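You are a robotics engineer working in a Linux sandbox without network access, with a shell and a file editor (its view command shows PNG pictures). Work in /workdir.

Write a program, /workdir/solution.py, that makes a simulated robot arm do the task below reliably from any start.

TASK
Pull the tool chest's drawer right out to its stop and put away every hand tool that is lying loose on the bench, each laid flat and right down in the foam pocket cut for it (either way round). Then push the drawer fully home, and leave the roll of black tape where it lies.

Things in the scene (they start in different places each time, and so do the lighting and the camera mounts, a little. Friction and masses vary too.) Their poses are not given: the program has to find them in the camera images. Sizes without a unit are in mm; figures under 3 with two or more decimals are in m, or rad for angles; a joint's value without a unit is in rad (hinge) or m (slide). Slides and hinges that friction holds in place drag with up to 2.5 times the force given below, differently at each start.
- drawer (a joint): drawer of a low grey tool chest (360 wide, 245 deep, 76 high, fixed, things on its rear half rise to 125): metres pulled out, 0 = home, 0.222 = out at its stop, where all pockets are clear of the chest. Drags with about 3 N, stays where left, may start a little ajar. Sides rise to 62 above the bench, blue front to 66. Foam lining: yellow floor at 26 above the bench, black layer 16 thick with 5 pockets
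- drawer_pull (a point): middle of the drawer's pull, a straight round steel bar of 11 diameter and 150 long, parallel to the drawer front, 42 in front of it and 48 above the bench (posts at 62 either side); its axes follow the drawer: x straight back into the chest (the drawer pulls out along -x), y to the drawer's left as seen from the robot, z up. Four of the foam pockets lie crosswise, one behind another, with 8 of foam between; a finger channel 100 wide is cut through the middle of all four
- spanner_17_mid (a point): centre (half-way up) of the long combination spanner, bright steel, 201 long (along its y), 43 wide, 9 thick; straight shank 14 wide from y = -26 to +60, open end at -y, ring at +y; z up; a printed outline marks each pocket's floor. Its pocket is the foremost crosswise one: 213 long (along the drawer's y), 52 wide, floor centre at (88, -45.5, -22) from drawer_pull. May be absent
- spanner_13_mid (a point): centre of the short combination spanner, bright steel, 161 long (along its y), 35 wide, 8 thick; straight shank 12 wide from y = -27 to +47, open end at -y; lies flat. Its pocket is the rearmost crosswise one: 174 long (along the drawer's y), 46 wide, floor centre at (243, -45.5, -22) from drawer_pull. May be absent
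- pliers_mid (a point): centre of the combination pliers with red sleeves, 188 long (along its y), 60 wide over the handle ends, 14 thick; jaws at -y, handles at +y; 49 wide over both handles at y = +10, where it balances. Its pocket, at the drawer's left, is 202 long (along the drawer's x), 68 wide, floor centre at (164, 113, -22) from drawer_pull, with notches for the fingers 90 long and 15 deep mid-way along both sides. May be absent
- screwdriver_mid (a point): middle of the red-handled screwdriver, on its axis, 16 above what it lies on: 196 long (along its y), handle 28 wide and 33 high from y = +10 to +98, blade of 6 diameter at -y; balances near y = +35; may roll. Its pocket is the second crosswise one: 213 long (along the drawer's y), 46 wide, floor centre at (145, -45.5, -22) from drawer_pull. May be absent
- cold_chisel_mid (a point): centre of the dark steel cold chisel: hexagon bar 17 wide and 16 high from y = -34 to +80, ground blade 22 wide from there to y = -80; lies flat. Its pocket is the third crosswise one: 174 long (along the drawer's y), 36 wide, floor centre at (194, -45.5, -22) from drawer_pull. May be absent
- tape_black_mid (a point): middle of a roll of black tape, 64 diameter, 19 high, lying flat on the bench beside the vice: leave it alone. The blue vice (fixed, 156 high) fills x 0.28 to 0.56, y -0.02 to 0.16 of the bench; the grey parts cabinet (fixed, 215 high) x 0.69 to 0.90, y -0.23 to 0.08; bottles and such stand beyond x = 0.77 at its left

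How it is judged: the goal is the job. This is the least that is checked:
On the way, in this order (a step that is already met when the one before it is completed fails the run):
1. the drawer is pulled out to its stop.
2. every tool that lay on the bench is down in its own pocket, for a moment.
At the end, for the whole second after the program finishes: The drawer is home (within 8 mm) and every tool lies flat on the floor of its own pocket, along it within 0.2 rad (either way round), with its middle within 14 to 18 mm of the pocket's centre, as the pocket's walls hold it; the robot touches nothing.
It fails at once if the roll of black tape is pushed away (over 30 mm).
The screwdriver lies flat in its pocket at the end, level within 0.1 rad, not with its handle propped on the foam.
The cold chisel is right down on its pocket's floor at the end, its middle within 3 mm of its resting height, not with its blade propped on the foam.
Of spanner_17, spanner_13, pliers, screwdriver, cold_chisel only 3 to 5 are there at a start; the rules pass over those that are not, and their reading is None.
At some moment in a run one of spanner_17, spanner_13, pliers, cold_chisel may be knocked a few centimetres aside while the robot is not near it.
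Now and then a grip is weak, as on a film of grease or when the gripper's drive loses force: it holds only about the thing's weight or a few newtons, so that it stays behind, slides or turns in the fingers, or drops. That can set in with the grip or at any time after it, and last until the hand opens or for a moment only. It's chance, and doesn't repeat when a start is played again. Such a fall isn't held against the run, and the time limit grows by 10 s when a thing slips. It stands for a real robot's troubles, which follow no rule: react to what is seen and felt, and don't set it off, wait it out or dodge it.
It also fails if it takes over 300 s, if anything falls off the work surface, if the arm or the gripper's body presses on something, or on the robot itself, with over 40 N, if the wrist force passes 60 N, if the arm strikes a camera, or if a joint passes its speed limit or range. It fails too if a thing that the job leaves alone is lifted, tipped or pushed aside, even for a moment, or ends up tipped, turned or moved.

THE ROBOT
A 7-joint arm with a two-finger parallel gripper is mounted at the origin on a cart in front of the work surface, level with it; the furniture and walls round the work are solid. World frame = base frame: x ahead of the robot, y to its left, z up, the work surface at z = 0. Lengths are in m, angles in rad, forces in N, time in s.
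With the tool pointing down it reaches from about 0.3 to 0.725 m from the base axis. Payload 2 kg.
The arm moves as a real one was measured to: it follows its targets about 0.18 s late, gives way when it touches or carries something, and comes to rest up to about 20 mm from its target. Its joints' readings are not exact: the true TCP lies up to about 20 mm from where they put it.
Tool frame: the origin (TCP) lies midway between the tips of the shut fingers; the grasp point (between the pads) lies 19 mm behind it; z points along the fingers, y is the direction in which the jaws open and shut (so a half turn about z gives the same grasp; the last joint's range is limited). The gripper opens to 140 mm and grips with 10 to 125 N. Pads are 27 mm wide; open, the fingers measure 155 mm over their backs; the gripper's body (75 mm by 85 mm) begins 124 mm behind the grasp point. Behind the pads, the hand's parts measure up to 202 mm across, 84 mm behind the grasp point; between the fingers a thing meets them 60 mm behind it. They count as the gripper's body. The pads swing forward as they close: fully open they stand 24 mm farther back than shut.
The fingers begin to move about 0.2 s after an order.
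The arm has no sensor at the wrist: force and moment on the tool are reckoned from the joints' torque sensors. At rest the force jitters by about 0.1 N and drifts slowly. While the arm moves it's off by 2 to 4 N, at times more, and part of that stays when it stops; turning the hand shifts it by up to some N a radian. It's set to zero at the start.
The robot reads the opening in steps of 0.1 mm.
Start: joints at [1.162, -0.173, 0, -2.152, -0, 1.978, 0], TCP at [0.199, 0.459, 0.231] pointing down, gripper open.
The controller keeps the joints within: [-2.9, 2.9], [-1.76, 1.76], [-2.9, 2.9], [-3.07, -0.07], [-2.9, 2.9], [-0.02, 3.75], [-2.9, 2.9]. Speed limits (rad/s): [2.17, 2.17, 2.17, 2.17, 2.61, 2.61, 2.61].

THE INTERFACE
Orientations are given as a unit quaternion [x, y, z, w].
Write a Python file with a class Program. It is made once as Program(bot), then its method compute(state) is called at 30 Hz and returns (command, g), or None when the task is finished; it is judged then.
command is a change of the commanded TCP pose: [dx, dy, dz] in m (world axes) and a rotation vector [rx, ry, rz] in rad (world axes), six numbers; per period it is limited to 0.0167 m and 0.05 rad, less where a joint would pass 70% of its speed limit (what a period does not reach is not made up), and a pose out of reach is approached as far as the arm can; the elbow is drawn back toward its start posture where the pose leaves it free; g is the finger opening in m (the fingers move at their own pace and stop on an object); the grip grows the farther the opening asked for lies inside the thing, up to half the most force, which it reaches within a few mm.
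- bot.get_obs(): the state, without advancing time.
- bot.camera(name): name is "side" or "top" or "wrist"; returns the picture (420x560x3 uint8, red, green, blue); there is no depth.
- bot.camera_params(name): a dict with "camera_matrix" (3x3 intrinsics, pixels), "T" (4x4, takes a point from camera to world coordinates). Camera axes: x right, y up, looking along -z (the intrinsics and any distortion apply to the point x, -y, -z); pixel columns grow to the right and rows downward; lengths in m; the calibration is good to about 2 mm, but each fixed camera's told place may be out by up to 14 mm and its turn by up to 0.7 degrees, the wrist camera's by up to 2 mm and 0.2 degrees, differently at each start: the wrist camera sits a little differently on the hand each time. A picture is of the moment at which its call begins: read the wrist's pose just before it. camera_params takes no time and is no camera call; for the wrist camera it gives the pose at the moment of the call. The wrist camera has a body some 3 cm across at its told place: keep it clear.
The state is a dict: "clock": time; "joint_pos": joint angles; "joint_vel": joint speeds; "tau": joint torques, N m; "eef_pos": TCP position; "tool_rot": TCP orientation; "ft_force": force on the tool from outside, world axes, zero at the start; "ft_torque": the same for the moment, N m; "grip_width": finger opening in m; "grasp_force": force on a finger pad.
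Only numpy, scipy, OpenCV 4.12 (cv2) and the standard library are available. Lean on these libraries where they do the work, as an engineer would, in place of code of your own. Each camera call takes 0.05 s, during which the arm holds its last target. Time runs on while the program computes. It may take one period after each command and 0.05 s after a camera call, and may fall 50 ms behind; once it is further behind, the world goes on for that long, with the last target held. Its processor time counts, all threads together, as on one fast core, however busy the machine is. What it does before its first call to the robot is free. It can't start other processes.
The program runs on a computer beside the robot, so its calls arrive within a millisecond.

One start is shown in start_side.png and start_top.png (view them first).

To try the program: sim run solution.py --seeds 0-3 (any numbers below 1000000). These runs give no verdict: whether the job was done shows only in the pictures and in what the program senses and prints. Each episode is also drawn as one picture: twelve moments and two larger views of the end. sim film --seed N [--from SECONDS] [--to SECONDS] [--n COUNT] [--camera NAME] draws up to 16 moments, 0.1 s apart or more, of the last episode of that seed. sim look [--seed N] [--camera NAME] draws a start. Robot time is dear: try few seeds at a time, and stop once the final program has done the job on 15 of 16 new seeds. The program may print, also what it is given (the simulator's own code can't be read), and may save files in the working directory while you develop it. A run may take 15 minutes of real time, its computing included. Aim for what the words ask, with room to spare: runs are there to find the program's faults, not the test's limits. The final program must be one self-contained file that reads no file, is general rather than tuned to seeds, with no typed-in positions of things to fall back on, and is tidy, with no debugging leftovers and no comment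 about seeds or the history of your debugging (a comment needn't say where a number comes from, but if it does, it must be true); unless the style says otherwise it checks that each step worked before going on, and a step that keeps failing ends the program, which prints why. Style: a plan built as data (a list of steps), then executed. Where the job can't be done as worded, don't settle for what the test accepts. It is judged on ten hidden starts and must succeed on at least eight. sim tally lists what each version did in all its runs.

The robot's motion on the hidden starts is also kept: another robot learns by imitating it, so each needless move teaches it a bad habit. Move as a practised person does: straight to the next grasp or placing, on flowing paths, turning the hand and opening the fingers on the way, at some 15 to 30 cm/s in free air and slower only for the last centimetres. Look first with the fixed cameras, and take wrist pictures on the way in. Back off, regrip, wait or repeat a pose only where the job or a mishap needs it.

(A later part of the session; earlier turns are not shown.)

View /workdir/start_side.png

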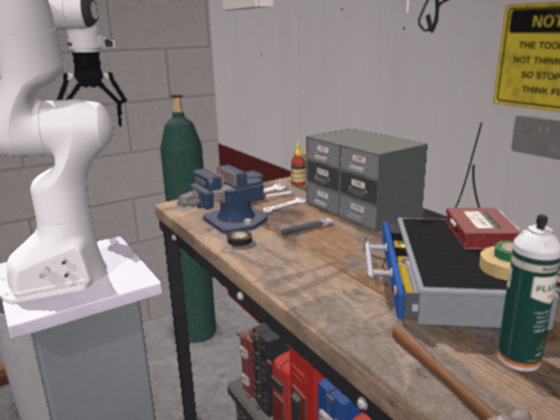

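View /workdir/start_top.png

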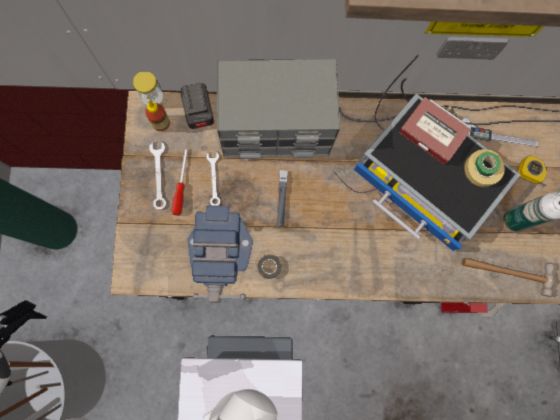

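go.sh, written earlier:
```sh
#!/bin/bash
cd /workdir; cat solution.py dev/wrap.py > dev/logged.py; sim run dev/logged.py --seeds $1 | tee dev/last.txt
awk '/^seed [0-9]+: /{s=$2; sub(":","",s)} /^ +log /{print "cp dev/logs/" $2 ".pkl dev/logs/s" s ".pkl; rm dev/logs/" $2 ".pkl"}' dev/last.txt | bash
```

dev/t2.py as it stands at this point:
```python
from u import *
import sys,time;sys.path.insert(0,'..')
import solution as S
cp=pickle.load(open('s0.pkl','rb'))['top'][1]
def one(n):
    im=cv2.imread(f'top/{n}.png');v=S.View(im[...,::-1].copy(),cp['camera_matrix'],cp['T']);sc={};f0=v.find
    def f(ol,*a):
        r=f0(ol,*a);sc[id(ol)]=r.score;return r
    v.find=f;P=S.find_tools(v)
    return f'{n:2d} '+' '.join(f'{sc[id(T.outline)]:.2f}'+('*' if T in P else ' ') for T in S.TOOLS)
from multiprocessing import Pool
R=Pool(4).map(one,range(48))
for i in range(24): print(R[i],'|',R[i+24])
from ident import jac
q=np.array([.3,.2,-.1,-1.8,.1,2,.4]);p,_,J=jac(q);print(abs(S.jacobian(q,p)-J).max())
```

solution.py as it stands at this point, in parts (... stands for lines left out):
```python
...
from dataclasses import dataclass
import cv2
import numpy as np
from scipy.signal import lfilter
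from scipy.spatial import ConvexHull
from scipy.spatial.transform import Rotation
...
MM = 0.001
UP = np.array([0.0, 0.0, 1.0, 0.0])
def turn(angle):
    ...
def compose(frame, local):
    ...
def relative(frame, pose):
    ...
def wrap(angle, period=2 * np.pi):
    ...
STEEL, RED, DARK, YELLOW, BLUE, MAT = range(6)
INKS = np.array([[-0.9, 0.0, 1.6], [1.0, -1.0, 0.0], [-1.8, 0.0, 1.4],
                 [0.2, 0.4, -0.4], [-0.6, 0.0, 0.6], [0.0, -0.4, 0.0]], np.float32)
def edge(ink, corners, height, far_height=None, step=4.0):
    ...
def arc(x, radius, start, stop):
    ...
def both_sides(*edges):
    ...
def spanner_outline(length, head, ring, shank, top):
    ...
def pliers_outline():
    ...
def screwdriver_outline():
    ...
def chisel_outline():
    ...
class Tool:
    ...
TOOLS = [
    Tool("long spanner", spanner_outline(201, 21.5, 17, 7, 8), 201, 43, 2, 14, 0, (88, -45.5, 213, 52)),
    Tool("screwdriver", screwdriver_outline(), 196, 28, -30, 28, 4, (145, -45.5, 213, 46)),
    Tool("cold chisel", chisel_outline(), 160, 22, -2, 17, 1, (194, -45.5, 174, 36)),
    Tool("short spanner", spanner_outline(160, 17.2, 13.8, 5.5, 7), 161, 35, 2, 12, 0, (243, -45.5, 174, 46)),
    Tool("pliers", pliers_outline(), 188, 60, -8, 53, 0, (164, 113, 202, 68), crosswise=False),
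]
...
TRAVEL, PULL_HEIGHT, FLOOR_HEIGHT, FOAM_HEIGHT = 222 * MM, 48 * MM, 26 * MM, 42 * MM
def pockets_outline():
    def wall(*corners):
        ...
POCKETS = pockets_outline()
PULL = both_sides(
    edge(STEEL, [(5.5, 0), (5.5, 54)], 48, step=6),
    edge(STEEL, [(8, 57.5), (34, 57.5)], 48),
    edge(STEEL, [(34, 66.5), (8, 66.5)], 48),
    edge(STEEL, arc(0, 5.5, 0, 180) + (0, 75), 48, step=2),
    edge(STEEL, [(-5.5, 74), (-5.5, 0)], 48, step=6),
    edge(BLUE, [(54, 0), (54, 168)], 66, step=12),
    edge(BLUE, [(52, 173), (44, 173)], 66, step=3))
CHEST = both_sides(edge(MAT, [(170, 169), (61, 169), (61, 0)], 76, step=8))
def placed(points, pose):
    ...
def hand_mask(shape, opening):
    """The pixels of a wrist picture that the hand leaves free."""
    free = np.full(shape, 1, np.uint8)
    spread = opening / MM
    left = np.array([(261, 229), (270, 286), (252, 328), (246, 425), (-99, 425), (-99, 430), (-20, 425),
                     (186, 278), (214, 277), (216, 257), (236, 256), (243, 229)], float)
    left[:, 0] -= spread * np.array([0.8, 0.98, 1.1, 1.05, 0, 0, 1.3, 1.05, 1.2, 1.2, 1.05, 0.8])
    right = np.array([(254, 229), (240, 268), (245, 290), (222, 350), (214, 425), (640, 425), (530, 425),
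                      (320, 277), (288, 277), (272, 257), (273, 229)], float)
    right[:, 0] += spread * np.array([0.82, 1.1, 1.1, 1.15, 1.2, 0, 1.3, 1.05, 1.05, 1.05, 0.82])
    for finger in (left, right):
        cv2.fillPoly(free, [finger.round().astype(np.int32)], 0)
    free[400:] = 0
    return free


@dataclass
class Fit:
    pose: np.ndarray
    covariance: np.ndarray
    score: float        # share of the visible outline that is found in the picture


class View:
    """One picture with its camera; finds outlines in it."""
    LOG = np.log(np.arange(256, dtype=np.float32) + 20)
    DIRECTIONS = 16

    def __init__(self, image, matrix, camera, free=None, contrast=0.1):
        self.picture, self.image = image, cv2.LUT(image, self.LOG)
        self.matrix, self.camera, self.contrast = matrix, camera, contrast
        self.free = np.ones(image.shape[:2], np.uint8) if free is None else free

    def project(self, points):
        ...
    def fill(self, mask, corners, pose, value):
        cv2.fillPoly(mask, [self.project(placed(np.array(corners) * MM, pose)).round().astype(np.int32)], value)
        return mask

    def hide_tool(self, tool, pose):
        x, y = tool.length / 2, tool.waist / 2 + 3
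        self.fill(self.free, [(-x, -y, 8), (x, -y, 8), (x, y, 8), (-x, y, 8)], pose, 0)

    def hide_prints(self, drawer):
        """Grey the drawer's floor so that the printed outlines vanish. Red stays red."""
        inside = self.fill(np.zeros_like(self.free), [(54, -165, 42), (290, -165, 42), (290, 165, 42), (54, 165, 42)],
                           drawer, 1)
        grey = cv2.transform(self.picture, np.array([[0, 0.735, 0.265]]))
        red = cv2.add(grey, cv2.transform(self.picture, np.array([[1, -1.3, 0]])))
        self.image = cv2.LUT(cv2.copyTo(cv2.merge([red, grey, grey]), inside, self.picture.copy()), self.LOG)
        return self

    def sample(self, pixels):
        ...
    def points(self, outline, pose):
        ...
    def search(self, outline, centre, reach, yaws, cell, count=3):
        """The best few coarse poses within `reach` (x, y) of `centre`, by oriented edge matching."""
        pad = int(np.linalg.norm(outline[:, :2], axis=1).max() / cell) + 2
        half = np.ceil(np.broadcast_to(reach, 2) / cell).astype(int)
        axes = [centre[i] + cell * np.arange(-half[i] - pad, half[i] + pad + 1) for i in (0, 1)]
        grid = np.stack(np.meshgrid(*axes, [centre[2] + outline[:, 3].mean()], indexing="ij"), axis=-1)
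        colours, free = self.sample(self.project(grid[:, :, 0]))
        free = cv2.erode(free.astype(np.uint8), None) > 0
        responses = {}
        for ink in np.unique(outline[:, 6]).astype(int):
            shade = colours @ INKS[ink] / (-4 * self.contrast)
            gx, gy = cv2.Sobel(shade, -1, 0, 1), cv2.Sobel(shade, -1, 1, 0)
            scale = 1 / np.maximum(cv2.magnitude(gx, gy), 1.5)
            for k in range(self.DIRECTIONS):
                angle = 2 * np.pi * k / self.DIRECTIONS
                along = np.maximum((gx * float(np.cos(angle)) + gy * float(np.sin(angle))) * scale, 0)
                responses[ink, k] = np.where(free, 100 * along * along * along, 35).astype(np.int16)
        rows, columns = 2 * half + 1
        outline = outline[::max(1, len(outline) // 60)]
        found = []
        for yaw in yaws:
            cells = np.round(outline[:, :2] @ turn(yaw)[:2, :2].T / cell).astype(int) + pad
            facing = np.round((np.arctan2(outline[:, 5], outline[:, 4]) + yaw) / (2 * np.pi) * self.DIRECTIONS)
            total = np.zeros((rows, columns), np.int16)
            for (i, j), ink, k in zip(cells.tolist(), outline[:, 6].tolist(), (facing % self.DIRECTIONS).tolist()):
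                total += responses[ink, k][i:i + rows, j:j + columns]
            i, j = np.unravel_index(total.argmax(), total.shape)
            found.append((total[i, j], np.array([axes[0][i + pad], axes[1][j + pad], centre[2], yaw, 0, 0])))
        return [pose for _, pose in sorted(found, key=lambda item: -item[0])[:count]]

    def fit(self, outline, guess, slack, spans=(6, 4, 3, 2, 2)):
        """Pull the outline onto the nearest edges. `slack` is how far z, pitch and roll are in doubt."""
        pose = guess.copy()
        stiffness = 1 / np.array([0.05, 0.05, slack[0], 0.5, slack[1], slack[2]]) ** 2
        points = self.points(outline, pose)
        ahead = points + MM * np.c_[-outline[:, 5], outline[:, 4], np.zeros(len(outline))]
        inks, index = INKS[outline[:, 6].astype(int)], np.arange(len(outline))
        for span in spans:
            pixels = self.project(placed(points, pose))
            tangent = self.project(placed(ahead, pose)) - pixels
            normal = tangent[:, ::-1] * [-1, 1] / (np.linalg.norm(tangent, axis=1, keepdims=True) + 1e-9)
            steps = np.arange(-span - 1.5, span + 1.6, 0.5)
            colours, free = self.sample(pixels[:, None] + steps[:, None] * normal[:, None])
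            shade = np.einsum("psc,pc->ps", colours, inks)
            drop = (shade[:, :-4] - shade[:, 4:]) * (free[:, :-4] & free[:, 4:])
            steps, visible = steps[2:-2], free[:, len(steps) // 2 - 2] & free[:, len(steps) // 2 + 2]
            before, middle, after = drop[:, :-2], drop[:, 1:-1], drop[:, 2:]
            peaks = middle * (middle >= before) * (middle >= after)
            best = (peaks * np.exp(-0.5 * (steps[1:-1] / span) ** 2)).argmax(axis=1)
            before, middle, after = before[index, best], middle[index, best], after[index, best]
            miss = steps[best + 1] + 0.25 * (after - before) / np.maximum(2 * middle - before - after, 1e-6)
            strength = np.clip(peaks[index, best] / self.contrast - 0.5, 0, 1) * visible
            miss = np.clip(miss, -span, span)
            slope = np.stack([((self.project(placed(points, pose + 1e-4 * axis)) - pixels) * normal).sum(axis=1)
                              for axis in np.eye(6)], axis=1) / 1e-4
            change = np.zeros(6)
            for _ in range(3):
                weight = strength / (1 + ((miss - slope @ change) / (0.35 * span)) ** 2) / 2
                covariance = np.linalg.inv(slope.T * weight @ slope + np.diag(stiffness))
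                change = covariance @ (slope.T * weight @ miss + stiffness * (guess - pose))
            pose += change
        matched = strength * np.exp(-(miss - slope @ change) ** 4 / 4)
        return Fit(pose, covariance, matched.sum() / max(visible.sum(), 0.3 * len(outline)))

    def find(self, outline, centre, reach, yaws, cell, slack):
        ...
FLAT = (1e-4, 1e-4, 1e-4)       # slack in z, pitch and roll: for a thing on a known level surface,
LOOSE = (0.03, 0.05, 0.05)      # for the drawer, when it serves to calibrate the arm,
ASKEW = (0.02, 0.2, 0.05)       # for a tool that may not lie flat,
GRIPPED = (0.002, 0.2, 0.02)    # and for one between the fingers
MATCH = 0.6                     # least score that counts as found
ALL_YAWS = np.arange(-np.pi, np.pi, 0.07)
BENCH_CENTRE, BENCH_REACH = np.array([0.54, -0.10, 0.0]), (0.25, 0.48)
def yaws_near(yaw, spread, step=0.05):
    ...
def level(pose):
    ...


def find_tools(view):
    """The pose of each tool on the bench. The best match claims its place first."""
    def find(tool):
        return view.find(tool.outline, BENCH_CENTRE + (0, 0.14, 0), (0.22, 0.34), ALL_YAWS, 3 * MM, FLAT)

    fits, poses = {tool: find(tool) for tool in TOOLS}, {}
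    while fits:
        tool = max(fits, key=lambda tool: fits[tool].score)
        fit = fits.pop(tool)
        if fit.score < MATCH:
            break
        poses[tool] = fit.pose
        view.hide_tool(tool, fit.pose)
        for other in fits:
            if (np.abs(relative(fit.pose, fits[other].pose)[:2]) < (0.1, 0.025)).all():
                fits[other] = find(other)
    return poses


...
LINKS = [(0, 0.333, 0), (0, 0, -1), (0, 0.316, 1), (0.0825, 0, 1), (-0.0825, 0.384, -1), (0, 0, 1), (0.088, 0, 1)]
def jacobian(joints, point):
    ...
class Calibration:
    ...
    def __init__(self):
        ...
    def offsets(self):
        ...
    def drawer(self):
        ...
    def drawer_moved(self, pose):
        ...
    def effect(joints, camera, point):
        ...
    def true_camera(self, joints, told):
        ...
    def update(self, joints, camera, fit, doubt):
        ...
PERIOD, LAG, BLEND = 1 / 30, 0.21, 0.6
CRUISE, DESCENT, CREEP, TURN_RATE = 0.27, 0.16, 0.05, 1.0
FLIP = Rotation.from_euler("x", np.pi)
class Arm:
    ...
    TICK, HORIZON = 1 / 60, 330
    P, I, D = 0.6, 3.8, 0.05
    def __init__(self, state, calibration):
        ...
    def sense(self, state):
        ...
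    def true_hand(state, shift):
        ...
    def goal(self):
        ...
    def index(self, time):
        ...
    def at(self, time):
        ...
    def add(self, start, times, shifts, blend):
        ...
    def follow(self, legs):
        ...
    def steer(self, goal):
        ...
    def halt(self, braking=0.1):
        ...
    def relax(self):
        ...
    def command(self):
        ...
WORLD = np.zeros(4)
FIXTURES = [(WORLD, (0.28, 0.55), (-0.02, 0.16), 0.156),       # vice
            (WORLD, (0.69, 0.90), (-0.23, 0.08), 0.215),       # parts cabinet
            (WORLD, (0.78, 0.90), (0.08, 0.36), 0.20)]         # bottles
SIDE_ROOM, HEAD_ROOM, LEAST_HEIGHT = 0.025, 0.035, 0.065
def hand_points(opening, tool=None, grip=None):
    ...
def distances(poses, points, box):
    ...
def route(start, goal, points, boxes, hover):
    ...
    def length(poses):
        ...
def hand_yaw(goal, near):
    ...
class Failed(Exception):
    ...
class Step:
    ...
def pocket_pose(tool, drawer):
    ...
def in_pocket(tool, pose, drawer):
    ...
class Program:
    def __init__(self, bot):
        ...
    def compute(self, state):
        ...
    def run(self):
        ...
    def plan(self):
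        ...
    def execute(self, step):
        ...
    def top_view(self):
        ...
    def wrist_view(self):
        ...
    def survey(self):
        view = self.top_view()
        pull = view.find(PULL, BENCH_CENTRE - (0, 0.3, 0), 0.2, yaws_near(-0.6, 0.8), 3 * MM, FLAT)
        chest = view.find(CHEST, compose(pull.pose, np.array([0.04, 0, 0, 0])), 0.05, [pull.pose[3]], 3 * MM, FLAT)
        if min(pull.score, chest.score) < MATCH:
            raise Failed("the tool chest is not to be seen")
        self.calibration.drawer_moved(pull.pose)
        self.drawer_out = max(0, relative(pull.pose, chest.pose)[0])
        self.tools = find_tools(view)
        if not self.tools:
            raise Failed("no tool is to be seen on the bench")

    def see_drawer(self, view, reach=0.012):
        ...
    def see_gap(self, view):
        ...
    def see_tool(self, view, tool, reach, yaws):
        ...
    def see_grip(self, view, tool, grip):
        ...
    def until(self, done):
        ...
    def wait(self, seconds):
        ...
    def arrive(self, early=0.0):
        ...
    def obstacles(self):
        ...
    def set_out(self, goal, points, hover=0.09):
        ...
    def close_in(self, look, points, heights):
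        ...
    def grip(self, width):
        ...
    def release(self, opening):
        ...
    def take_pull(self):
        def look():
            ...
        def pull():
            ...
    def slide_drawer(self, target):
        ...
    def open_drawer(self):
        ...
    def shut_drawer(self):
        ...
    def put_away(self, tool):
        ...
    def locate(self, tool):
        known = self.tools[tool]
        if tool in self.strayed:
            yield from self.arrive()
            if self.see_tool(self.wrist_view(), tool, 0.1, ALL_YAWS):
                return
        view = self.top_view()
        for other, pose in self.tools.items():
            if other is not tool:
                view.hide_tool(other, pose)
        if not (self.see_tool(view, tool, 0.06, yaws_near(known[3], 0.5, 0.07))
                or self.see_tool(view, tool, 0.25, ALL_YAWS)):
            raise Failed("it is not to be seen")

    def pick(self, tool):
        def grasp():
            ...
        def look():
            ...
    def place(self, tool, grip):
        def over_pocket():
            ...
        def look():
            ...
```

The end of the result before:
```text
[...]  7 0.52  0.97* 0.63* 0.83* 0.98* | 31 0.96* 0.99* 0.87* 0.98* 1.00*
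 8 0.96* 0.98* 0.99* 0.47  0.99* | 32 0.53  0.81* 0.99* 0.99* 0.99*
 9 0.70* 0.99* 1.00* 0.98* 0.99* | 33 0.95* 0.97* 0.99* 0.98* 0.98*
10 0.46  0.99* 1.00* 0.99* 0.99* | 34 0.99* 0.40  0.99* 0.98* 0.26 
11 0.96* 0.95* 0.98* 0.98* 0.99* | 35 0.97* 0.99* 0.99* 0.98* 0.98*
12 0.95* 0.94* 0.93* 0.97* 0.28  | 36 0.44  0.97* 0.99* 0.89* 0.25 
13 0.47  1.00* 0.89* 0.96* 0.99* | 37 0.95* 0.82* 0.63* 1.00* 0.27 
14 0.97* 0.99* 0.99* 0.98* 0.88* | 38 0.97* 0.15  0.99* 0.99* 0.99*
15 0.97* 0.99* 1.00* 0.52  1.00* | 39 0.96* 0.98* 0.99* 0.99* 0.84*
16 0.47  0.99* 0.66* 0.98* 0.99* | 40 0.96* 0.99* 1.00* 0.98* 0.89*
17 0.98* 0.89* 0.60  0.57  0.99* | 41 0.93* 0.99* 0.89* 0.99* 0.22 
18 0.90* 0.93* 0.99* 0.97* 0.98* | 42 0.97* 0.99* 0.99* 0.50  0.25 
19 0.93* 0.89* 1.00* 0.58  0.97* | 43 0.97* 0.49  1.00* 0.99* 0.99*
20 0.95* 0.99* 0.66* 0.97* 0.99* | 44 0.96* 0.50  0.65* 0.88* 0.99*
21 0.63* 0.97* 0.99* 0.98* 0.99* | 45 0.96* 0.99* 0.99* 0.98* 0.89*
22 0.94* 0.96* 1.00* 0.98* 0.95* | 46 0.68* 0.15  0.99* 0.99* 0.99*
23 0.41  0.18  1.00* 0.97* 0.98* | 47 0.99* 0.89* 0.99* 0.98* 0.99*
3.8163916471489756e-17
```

```bash
cd /workdir; python3 - <<'E'
s=open('solution.py').read()
s=s.replace("free=None, contrast=0.1):","free=None):").replace("self.matrix, self.camera, self.contrast = matrix, camera, contrast","self.matrix, self.camera = matrix, camera\n        self.least_seen = 1.0 if free is None else 0.3      # the hand is allowed to hide most of an outline")
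s=s.replace("self.contrast","self.CONTRAST").replace("    DIRECTIONS = 16\n","    CONTRAST, DIRECTIONS = 0.1, 16\n").replace("0.3 * len(outline)","self.least_seen * len(outline)")
open('solution.py','w').write(s)
E
cd dev; sed -i 's/sc\[id(ol)\]=r.score/sc[id(ol)]=r.score;ps[id(ol)]=r.pose/; s/sc={};/sc={};ps={};/; s/for T in S.TOOLS)$/for T in S.TOOLS)+"".join(f" {T.name}{ps[id(T.outline)][[0,1,3]].round(2)}" for T in S.TOOLS if .52<sc[id(T.outline)]<.8)/; s/^for i in range(24).*/print(*R,sep="\\n")/' t2.py; OPENBLAS_NUM_THREADS=1 python3 t2.py
```

```text
 0 0.72* 0.11  0.99* 0.98* 0.99* long spanner[0.65 0.09 0.1 ]
 1 0.98* 0.92* 0.51  0.96* 0.99*
 2 0.96* 0.98* 0.56  0.98* 0.98* cold chisel[ 0.74 -0.08 -1.58]
 3 0.52  0.99* 0.99* 0.98* 0.87* long spanner[ 0.73 -0.12 -1.67]
 4 0.97* 0.47  0.98* 0.21  0.99*
 5 0.90* 0.48  0.66* 0.87* 0.98* cold chisel[ 0.75 -0.03  1.64]
 6 0.08  0.99* 1.00* 0.99* 0.99*
 7 0.52  0.97* 0.63* 0.83* 0.98* long spanner[ 0.75 -0.27 -2.07] cold chisel[ 0.75 -0.07 -1.62]
 8 0.96* 0.98* 0.99* 0.46  0.99*
 9 0.70* 0.99* 1.00* 0.98* 0.99* long spanner[ 0.66  0.09 -0.03]
10 0.46  0.99* 1.00* 0.99* 0.99*
11 0.96* 0.95* 0.98* 0.98* 0.99*
12 0.95* 0.94* 0.93* 0.97* 0.28 
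13 0.40  1.00* 0.89* 0.96* 0.99*
14 0.97* 0.99* 0.99* 0.98* 0.88*
15 0.97* 0.99* 1.00* 0.16  1.00*
16 0.47  0.99* 0.66* 0.98* 0.99* cold chisel[ 0.75  0.01 -1.69]
17 0.98* 0.89* 0.60  0.17  0.99* cold chisel[ 0.75 -0.09 -1.58]
18 0.90* 0.93* 0.99* 0.97* 0.98*
19 0.93* 0.89* 1.00* 0.58  0.97* short spanner[ 0.71  0.04 -1.36]
20 0.95* 0.99* 0.66* 0.97* 0.99* cold chisel[ 0.76 -0.01  1.54]
21 0.63* 0.97* 0.99* 0.98* 0.99* long spanner[0.64 0.11 0.02]
22 0.94* 0.96* 1.00* 0.98* 0.95*
23 0.40  0.05  1.00* 0.97* 0.98*
24 0.99* 0.53  1.00* 0.98* 0.99* screwdriver[ 0.72  0.36 -3.05]
25 0.97* 0.99* 1.00* 0.98* 0.96*
26 0.42  0.80* 0.99* 0.62* 0.98* screwdriver[0.64 0.13 0.02] short spanner[ 0.72 -0.27  1.26]
27 0.95* 0.99* 0.99* 0.78* 1.00* short spanner[0.66 0.12 0.08]
28 0.20  0.99* 0.97* 0.98* 0.99*
29 0.45  0.98* 0.99* 0.94* 0.27 
30 0.94* 0.09  0.99* 0.99* 0.99*
31 0.96* 0.99* 0.87* 0.98* 1.00*
32 0.53  0.81* 0.99* 0.99* 0.99* long spanner[ 0.72 -0.04 -1.66]
33 0.95* 0.97* 0.99* 0.98* 0.98*
34 0.99* 0.40  0.99* 0.98* 0.26 
35 0.97* 0.99* 0.99* 0.98* 0.98*
36 0.42  0.97* 0.99* 0.89* 0.16 
37 0.95* 0.82* 0.63* 1.00* 0.27  cold chisel[ 0.72 -0.1  -1.62]
38 0.97* 0.05  0.99* 0.99* 0.99*
39 0.96* 0.98* 0.99* 0.99* 0.84*
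40 0.96* 0.99* 1.00* 0.98* 0.89*
41 0.93* 0.99* 0.89* 0.99* 0.17 
42 0.97* 0.99* 0.99* 0.15  0.23 
43 0.97* 0.49  1.00* 0.99* 0.99*
44 0.96* 0.50  0.65* 0.88* 0.99* cold chisel[ 0.77 -0.11 -1.42]
45 0.96* 0.99* 0.99* 0.98* 0.89*
46 0.68* 0.04  0.99* 0.99* 0.99* long spanner[0.67 0.1  0.07]
47 0.99* 0.89* 0.99* 0.98* 0.99*
3.8163916471489756e-17
```

```bash
cd /workdir; python3 - <<'E'
s=open('solution.py').read()
s=s.replace("self.least_seen = 1.0 if free is None else 0.3      # the hand is allowed to hide most of an outline","self.least_seen = 0.75 if free is None else 0.3     # the hand may hide most of an outline")
s=s.replace('''    def hide_prints(''','''    def hide_fixtures(self):
        """Leave out the vice and the face of the parts cabinet, as seen from above."""
        self.fill(self.free, [(300, 20, 135), (550, 20, 135), (550, 125, 135), (300, 125, 135)], np.zeros(6), 0)
        self.fill(self.free, [(700, -230, 0), (700, 55, 0), (800, 55, 215), (800, -230, 215)], np.zeros(6), 0)

    def hide_prints(''')
s=s.replace('''    fits, poses = {tool''','''    view.hide_fixtures()
    fits, poses = {tool''')
s=s.replace('''        view = self.top_view()
        for other, pose''','''        view = self.top_view()
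        view.hide_fixtures()
        for other, pose''')
open('solution.py','w').write(s)
E
cd dev; sed -i 's/if .52</if .45</; s/<.8)/<.85)/' t2.py; OPENBLAS_NUM_THREADS=1 python3 t2.py | grep '\['; ./go.sh 9; python3 rep.py 9
```

```text
 0 0.73* 0.18  0.99* 0.98* 0.99* long spanner[0.65 0.09 0.09]
 2 0.96* 0.98* 0.63* 0.98* 0.98* cold chisel[ 0.56  0.14 -0.05]
 4 0.97* 0.52  0.98* 0.24  0.99* screwdriver[ 0.68 -0.28  0.87]
 5 0.90* 0.48  0.58  0.88* 0.98* screwdriver[ 0.76  0.37 -0.13] cold chisel[ 0.71 -0.31  0.91]
 7 0.45  0.97* 0.58  0.87* 0.99* cold chisel[ 0.72 -0.28  0.9 ]
16 0.40  0.98* 0.49  0.98* 0.99* cold chisel[0.52 0.03 0.01]
17 0.98* 0.97* 0.47  0.23  0.99* cold chisel[ 0.49  0.15 -3.17]
21 0.71* 0.97* 0.99* 0.98* 0.99* long spanner[0.63 0.11 0.02]
23 0.41  0.48  1.00* 0.97* 0.98* screwdriver[ 0.69 -0.27  0.79]
26 0.49  0.92* 0.99* 0.32  0.98* long spanner[ 0.56  0.15 -0.08]
27 0.95* 0.98* 0.99* 0.81* 1.00* short spanner[0.66 0.12 0.08]
29 0.21  0.98* 0.99* 0.73* 0.40  short spanner[0.63 0.1  0.08]
30 0.94* 0.49  0.99* 0.99* 0.99* screwdriver[ 0.68 -0.29  0.87]
33 0.95* 0.97* 0.99* 0.74* 0.98* short spanner[ 0.63  0.09 -0.04]
37 0.95* 0.99* 0.47  1.00* 0.36  cold chisel[ 0.41  0.15 -2.97]
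43 0.97* 0.55  1.00* 0.99* 0.99* screwdriver[ 0.69 -0.29  0.91]
44 0.96* 0.52  0.48  0.98* 0.99* screwdriver[ 0.68 -0.3   0.94] cold chisel[0.5  0.03 0.  ]
seed 9: ran (61.6 s, 0.33 s of it while the program computed)
  peaks (forces smoothed over 0.04 s; joint_speed as a share of its limit): {'wrist_N': 14.7, 'joint_speed': 0.52}
  printed:
    done: the tools are put away and the drawer is home
    log 272249
seed 9 drawn, picture: /workdir/pics/film_5_9.png
1 run
  0.0 # 0 pull          0.97 [ 558.6 -410.9    0. ] [-0.623 -0.    -0.   ] d [ 18.6 -10.9   0. ] 32ms
  0.0 # 0 chest         0.82 [ 577.6 -422.1   -0. ] [-0.623  0.     0.   ] d [-13.5  12.2  -0. ] 8ms
  0.0 # 0 long spanner  0.84 [657.7 101.9  -0. ] [-0.017  0.     0.   ] d [117.7  61.9  -0. ] 44ms
  0.0 # 0 screwdriver   1.00 [680.7 263.8   0. ] [ 0.033 -0.    -0.   ] d [140.7 223.8   0. ] 52ms
  0.0 # 0 cold chisel   0.99 [650.6 172.9   0. ] [ 0.09 -0.   -0.  ] d [110.6 132.9   0. ] 56ms
  0.0 # 0 short spanner 0.98 [609.6 -85.7   0. ] [ 0.075 -0.    -0.   ] d [  69.6 -125.7    0. ] 60ms
  0.0 # 0 pliers        0.99 [435.9 285.7   0. ] [ 0.052 -0.     0.   ] d [-104.1  245.7    0. ] 44ms
  3.9 # 1 pull          0.97 [ 547.7 -432.2    7.1] [-0.623 -0.046  0.019] d [-11.  -21.3   7.1] 12ms
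  4.2 # 2 pull          0.97 [ 541.4 -427.4   -0.3] [-0.628 -0.029  0.004] d [ 0.1  1.6 -0.3] 12ms
  8.3 # 3 pockets       0.62 [ 388.9 -304.2  -16. ] [-0.633 -0.066 -0.037] d [ 12.5   4.7 -16. ] 12ms
  8.3 # 3 chest         0.00 [ 536.8 -452.3    0. ] [-0.616  0.     0.   ] d [-21. -21.   0.] 4ms
  8.3 # 4 short spanner 0.99 [588.7 -93.7   0. ] [ 0.075 -0.    -0.   ] d [-0. -0.  0.] 16ms
  9.9 # 5 short spanner 0.94 [591.2 -98.3   0. ] [0.073 0.    0.   ] d [ 2.5 -4.7 -0. ] 12ms
 10.3 # 6 short spanner 0.93 [591.2 -98.9  -0. ] [0.076 0.    0.   ] d [ 0.  -0.6 -0. ] 8ms
 13.5 # 7 pockets       0.80 [ 372.9 -306.7    6.9] [-0.625  0.016 -0.028] d [-2.3 -4.6  6.9] 12ms
 13.5 # 7 short spanner 0.78 [-3.   2.5 -1.7] [ 0.032 -0.024  0.   ] d [ 2.1  2.5 -0. ] 8ms
 13.8 # 8 pockets       0.89 [ 386.7 -299.6   -0.6] [-0.63   0.011 -0.   ] d [ 0.3  2.  -0.6] 12ms
 13.8 # 8 short spanner 0.77 [-3.   2.5 -1.6] [ 0.032 -0.017  0.   ] d [ 0.  -0.1 -0. ] 8ms
 15.0 # 9 short spanner 0.74 [ 560.6 -481.2   23.6] [ 0.924 -0.014  0.009] d [ 0.9 -1.7 -2.4] 12ms
 15.0 #10 long spanner  0.71 [635.5  93.9  -0. ] [-0.016  0.    -0.   ] d [-1.2 -0.  -0. ] 12ms
 17.6 #11 long spanner  0.91 [649.5  97.6   0. ] [-0.027  0.     0.   ] d [14.1  3.7  0. ] 8ms
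 18.1 #12 long spanner  0.82 [648.8  97.4  -0. ] [-0.026  0.     0.   ] d [-0.7 -0.2 -0. ] 8ms
 22.5 #13 pockets       0.77 [ 384.2 -304.7   -0.8] [-0.626 -0.011  0.   ] d [-2.1 -3.8 -0.8] 16ms
 22.5 #13 long spanner  0.72 [-6.6  3.2 -2.4] [ 0.033 -0.02   0.001] d [ 0.1  3.2 -0.1] 8ms
 22.9 #14 pockets       0.84 [ 381.3 -304.7   -3. ] [-0.625 -0.014  0.005] d [ 0.3  0.  -3. ] 16ms
 22.9 #14 long spanner  0.77 [-6.6 -0.9 -2.3] [-0.021 -0.003  0.001] d [-0.  -4.1 -0. ] 12ms
 24.0 #15 long spanner  0.72 [ 428.  -395.7   23.2] [0.958 0.032 0.015] d [-1.2  1.3 -2.8] 12ms
 24.0 #16 cold chisel   0.99 [629.7 164.9   0. ] [ 0.088 -0.    -0.   ] d [0. 0. 0.] 12ms
 26.8 #17 cold chisel   1.00 [638.9 165.6   0. ] [0.089 0.    0.   ] d [9.2 0.8 0. ] 8ms
 27.2 #18 cold chisel   0.99 [638.8 165.1  -0. ] [ 0.086  0.    -0.   ] d [-0.1 -0.5 -0. ] 12ms
 31.8 #19 pockets       0.88 [ 381.1 -305.1    1.7] [-0.627  0.002 -0.004] d [ 0.5 -0.7  1.7] 16ms
 31.8 #19 cold chisel   0.96 [-4.3  1.1 -1.9] [-0.007  0.118 -0.   ] d [-0.6  1.1  0.5] 8ms
 32.2 #20 pockets       0.95 [ 381.8 -302.9   -0.4] [-0.626  0.004 -0.001] d [ 0.   1.4 -0.4] 16ms
 32.2 #20 cold chisel   0.97 [-4.2  0.9 -1.8] [-0.011  0.117 -0.   ] d [ 0.1 -0.2  0.6] 8ms
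 33.4 #21 cold chisel   0.90 [ 516.5 -456.1   28. ] [ 0.951  0.013 -0.013] d [0.2 0.4 2. ] 12ms
 33.4 #22 screwdriver   1.00 [659.6 254.8   0. ] [ 0.033 -0.    -0.   ] d [-0.2 -0.9  0. ] 16ms
 36.6 #23 screwdriver   0.98 [668.3 256.1  -0. ] [ 0.027 -0.    -0.   ] d [ 8.7  1.3 -0. ] 11ms
 36.9 #24 screwdriver   0.99 [668.  256.7  -0. ] [0.038 0.    0.   ] d [-0.3  0.6 -0. ] 12ms
 41.6 #25 pockets       0.82 [ 380.6 -305.4   -0.5] [-0.623 -0.011  0.004] d [-0.8 -2.1 -0.5] 15ms
 41.6 #25 screwdriver   0.97 [26.6  1.7 -6.6] [ 0.012 -0.017  0.   ] d [ 2.4  1.7 -0.5] 12ms
 42.0 #26 pockets       0.94 [ 380.3 -303.7   -0.6] [-0.627 -0.002  0.002] d [ 0.5  1.1 -0.6] 16ms
 42.0 #26 screwdriver   0.98 [26.2  2.  -6.6] [ 0.014 -0.013  0.   ] d [-0.4  0.3 -0.5] 8ms
 43.2 #27 screwdriver   0.98 [ 475.2 -431.8   23.7] [ 0.951  0.017 -0.001] d [ 1.  -2.5 -2.3] 12ms
 43.2 #28 pliers        0.99 [415.1 277.7   0. ] [ 0.051 -0.     0.   ] d [ 0.1 -0.   0. ] 15ms
 46.5 #29 pliers        0.94 [423.4 281.4   0. ] [0.039 0.    0.   ] d [8.4 3.7 0. ] 12ms
 46.9 #30 pliers        0.87 [422.9 280.    0. ] [ 0.036  0.    -0.   ] d [-0.6 -1.4  0. ] 11ms
 51.3 #31 pockets       0.78 [ 382.8 -303.4   -5. ] [-0.626 -0.019  0.002] d [ 3.   0.8 -5. ] 20ms
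 51.3 #31 pliers        0.79 [6.  1.1 1.4] [-0.016  0.026 -0.003] d [0.7 1.1 1.4] 12ms
 51.6 #32 pockets       0.84 [ 380.7 -303.1   -1.4] [-0.628 -0.008 -0.012] d [ 0.1  0.1 -1.4] 20ms
 51.6 #32 pliers        0.78 [ 6.7 -0.1  1.2] [-0.019  0.046 -0.001] d [ 0.7 -1.2  1.2] 8ms
 52.8 #33 pliers        0.79 [ 584.7 -307.6   27.2] [-0.629  0.048 -0.001] d [1.2 0.6 1.2] 12ms
 54.8 #34 pockets       0.72 [ 379.1 -302.5   -0.2] [-0.622 -0.005  0.004] d [-1.7 -0.1 -0.2] 16ms
 55.2 #35 pockets       0.72 [ 379.6 -303.5   -1.7] [-0.627 -0.009  0.002] d [ 0.4 -0.4 -1.7] 16ms
 59.3 #36 pull          0.96 [ 561.4 -432.4   -3.3] [-0.624 -0.015  0.027] d [ 2.6  0.3 -3.3] 12ms
 59.3 #36 chest         0.76 [ 563.2 -428.     0. ] [-0.626  0.     0.   ] d [0.5 5.6 0. ] 4ms
cal [-0.0048  0.0096  0.0025 -0.0012  0.0228 -0.0125 -0.0168  0.0004  0.0004  0.0005 -0.0006 -0.0001 -0.    ] out -0.0007021549461366723
```

View /workdir/dev/a.png

View /workdir/dev/b.png

View /workdir/pics/film_5_9.png

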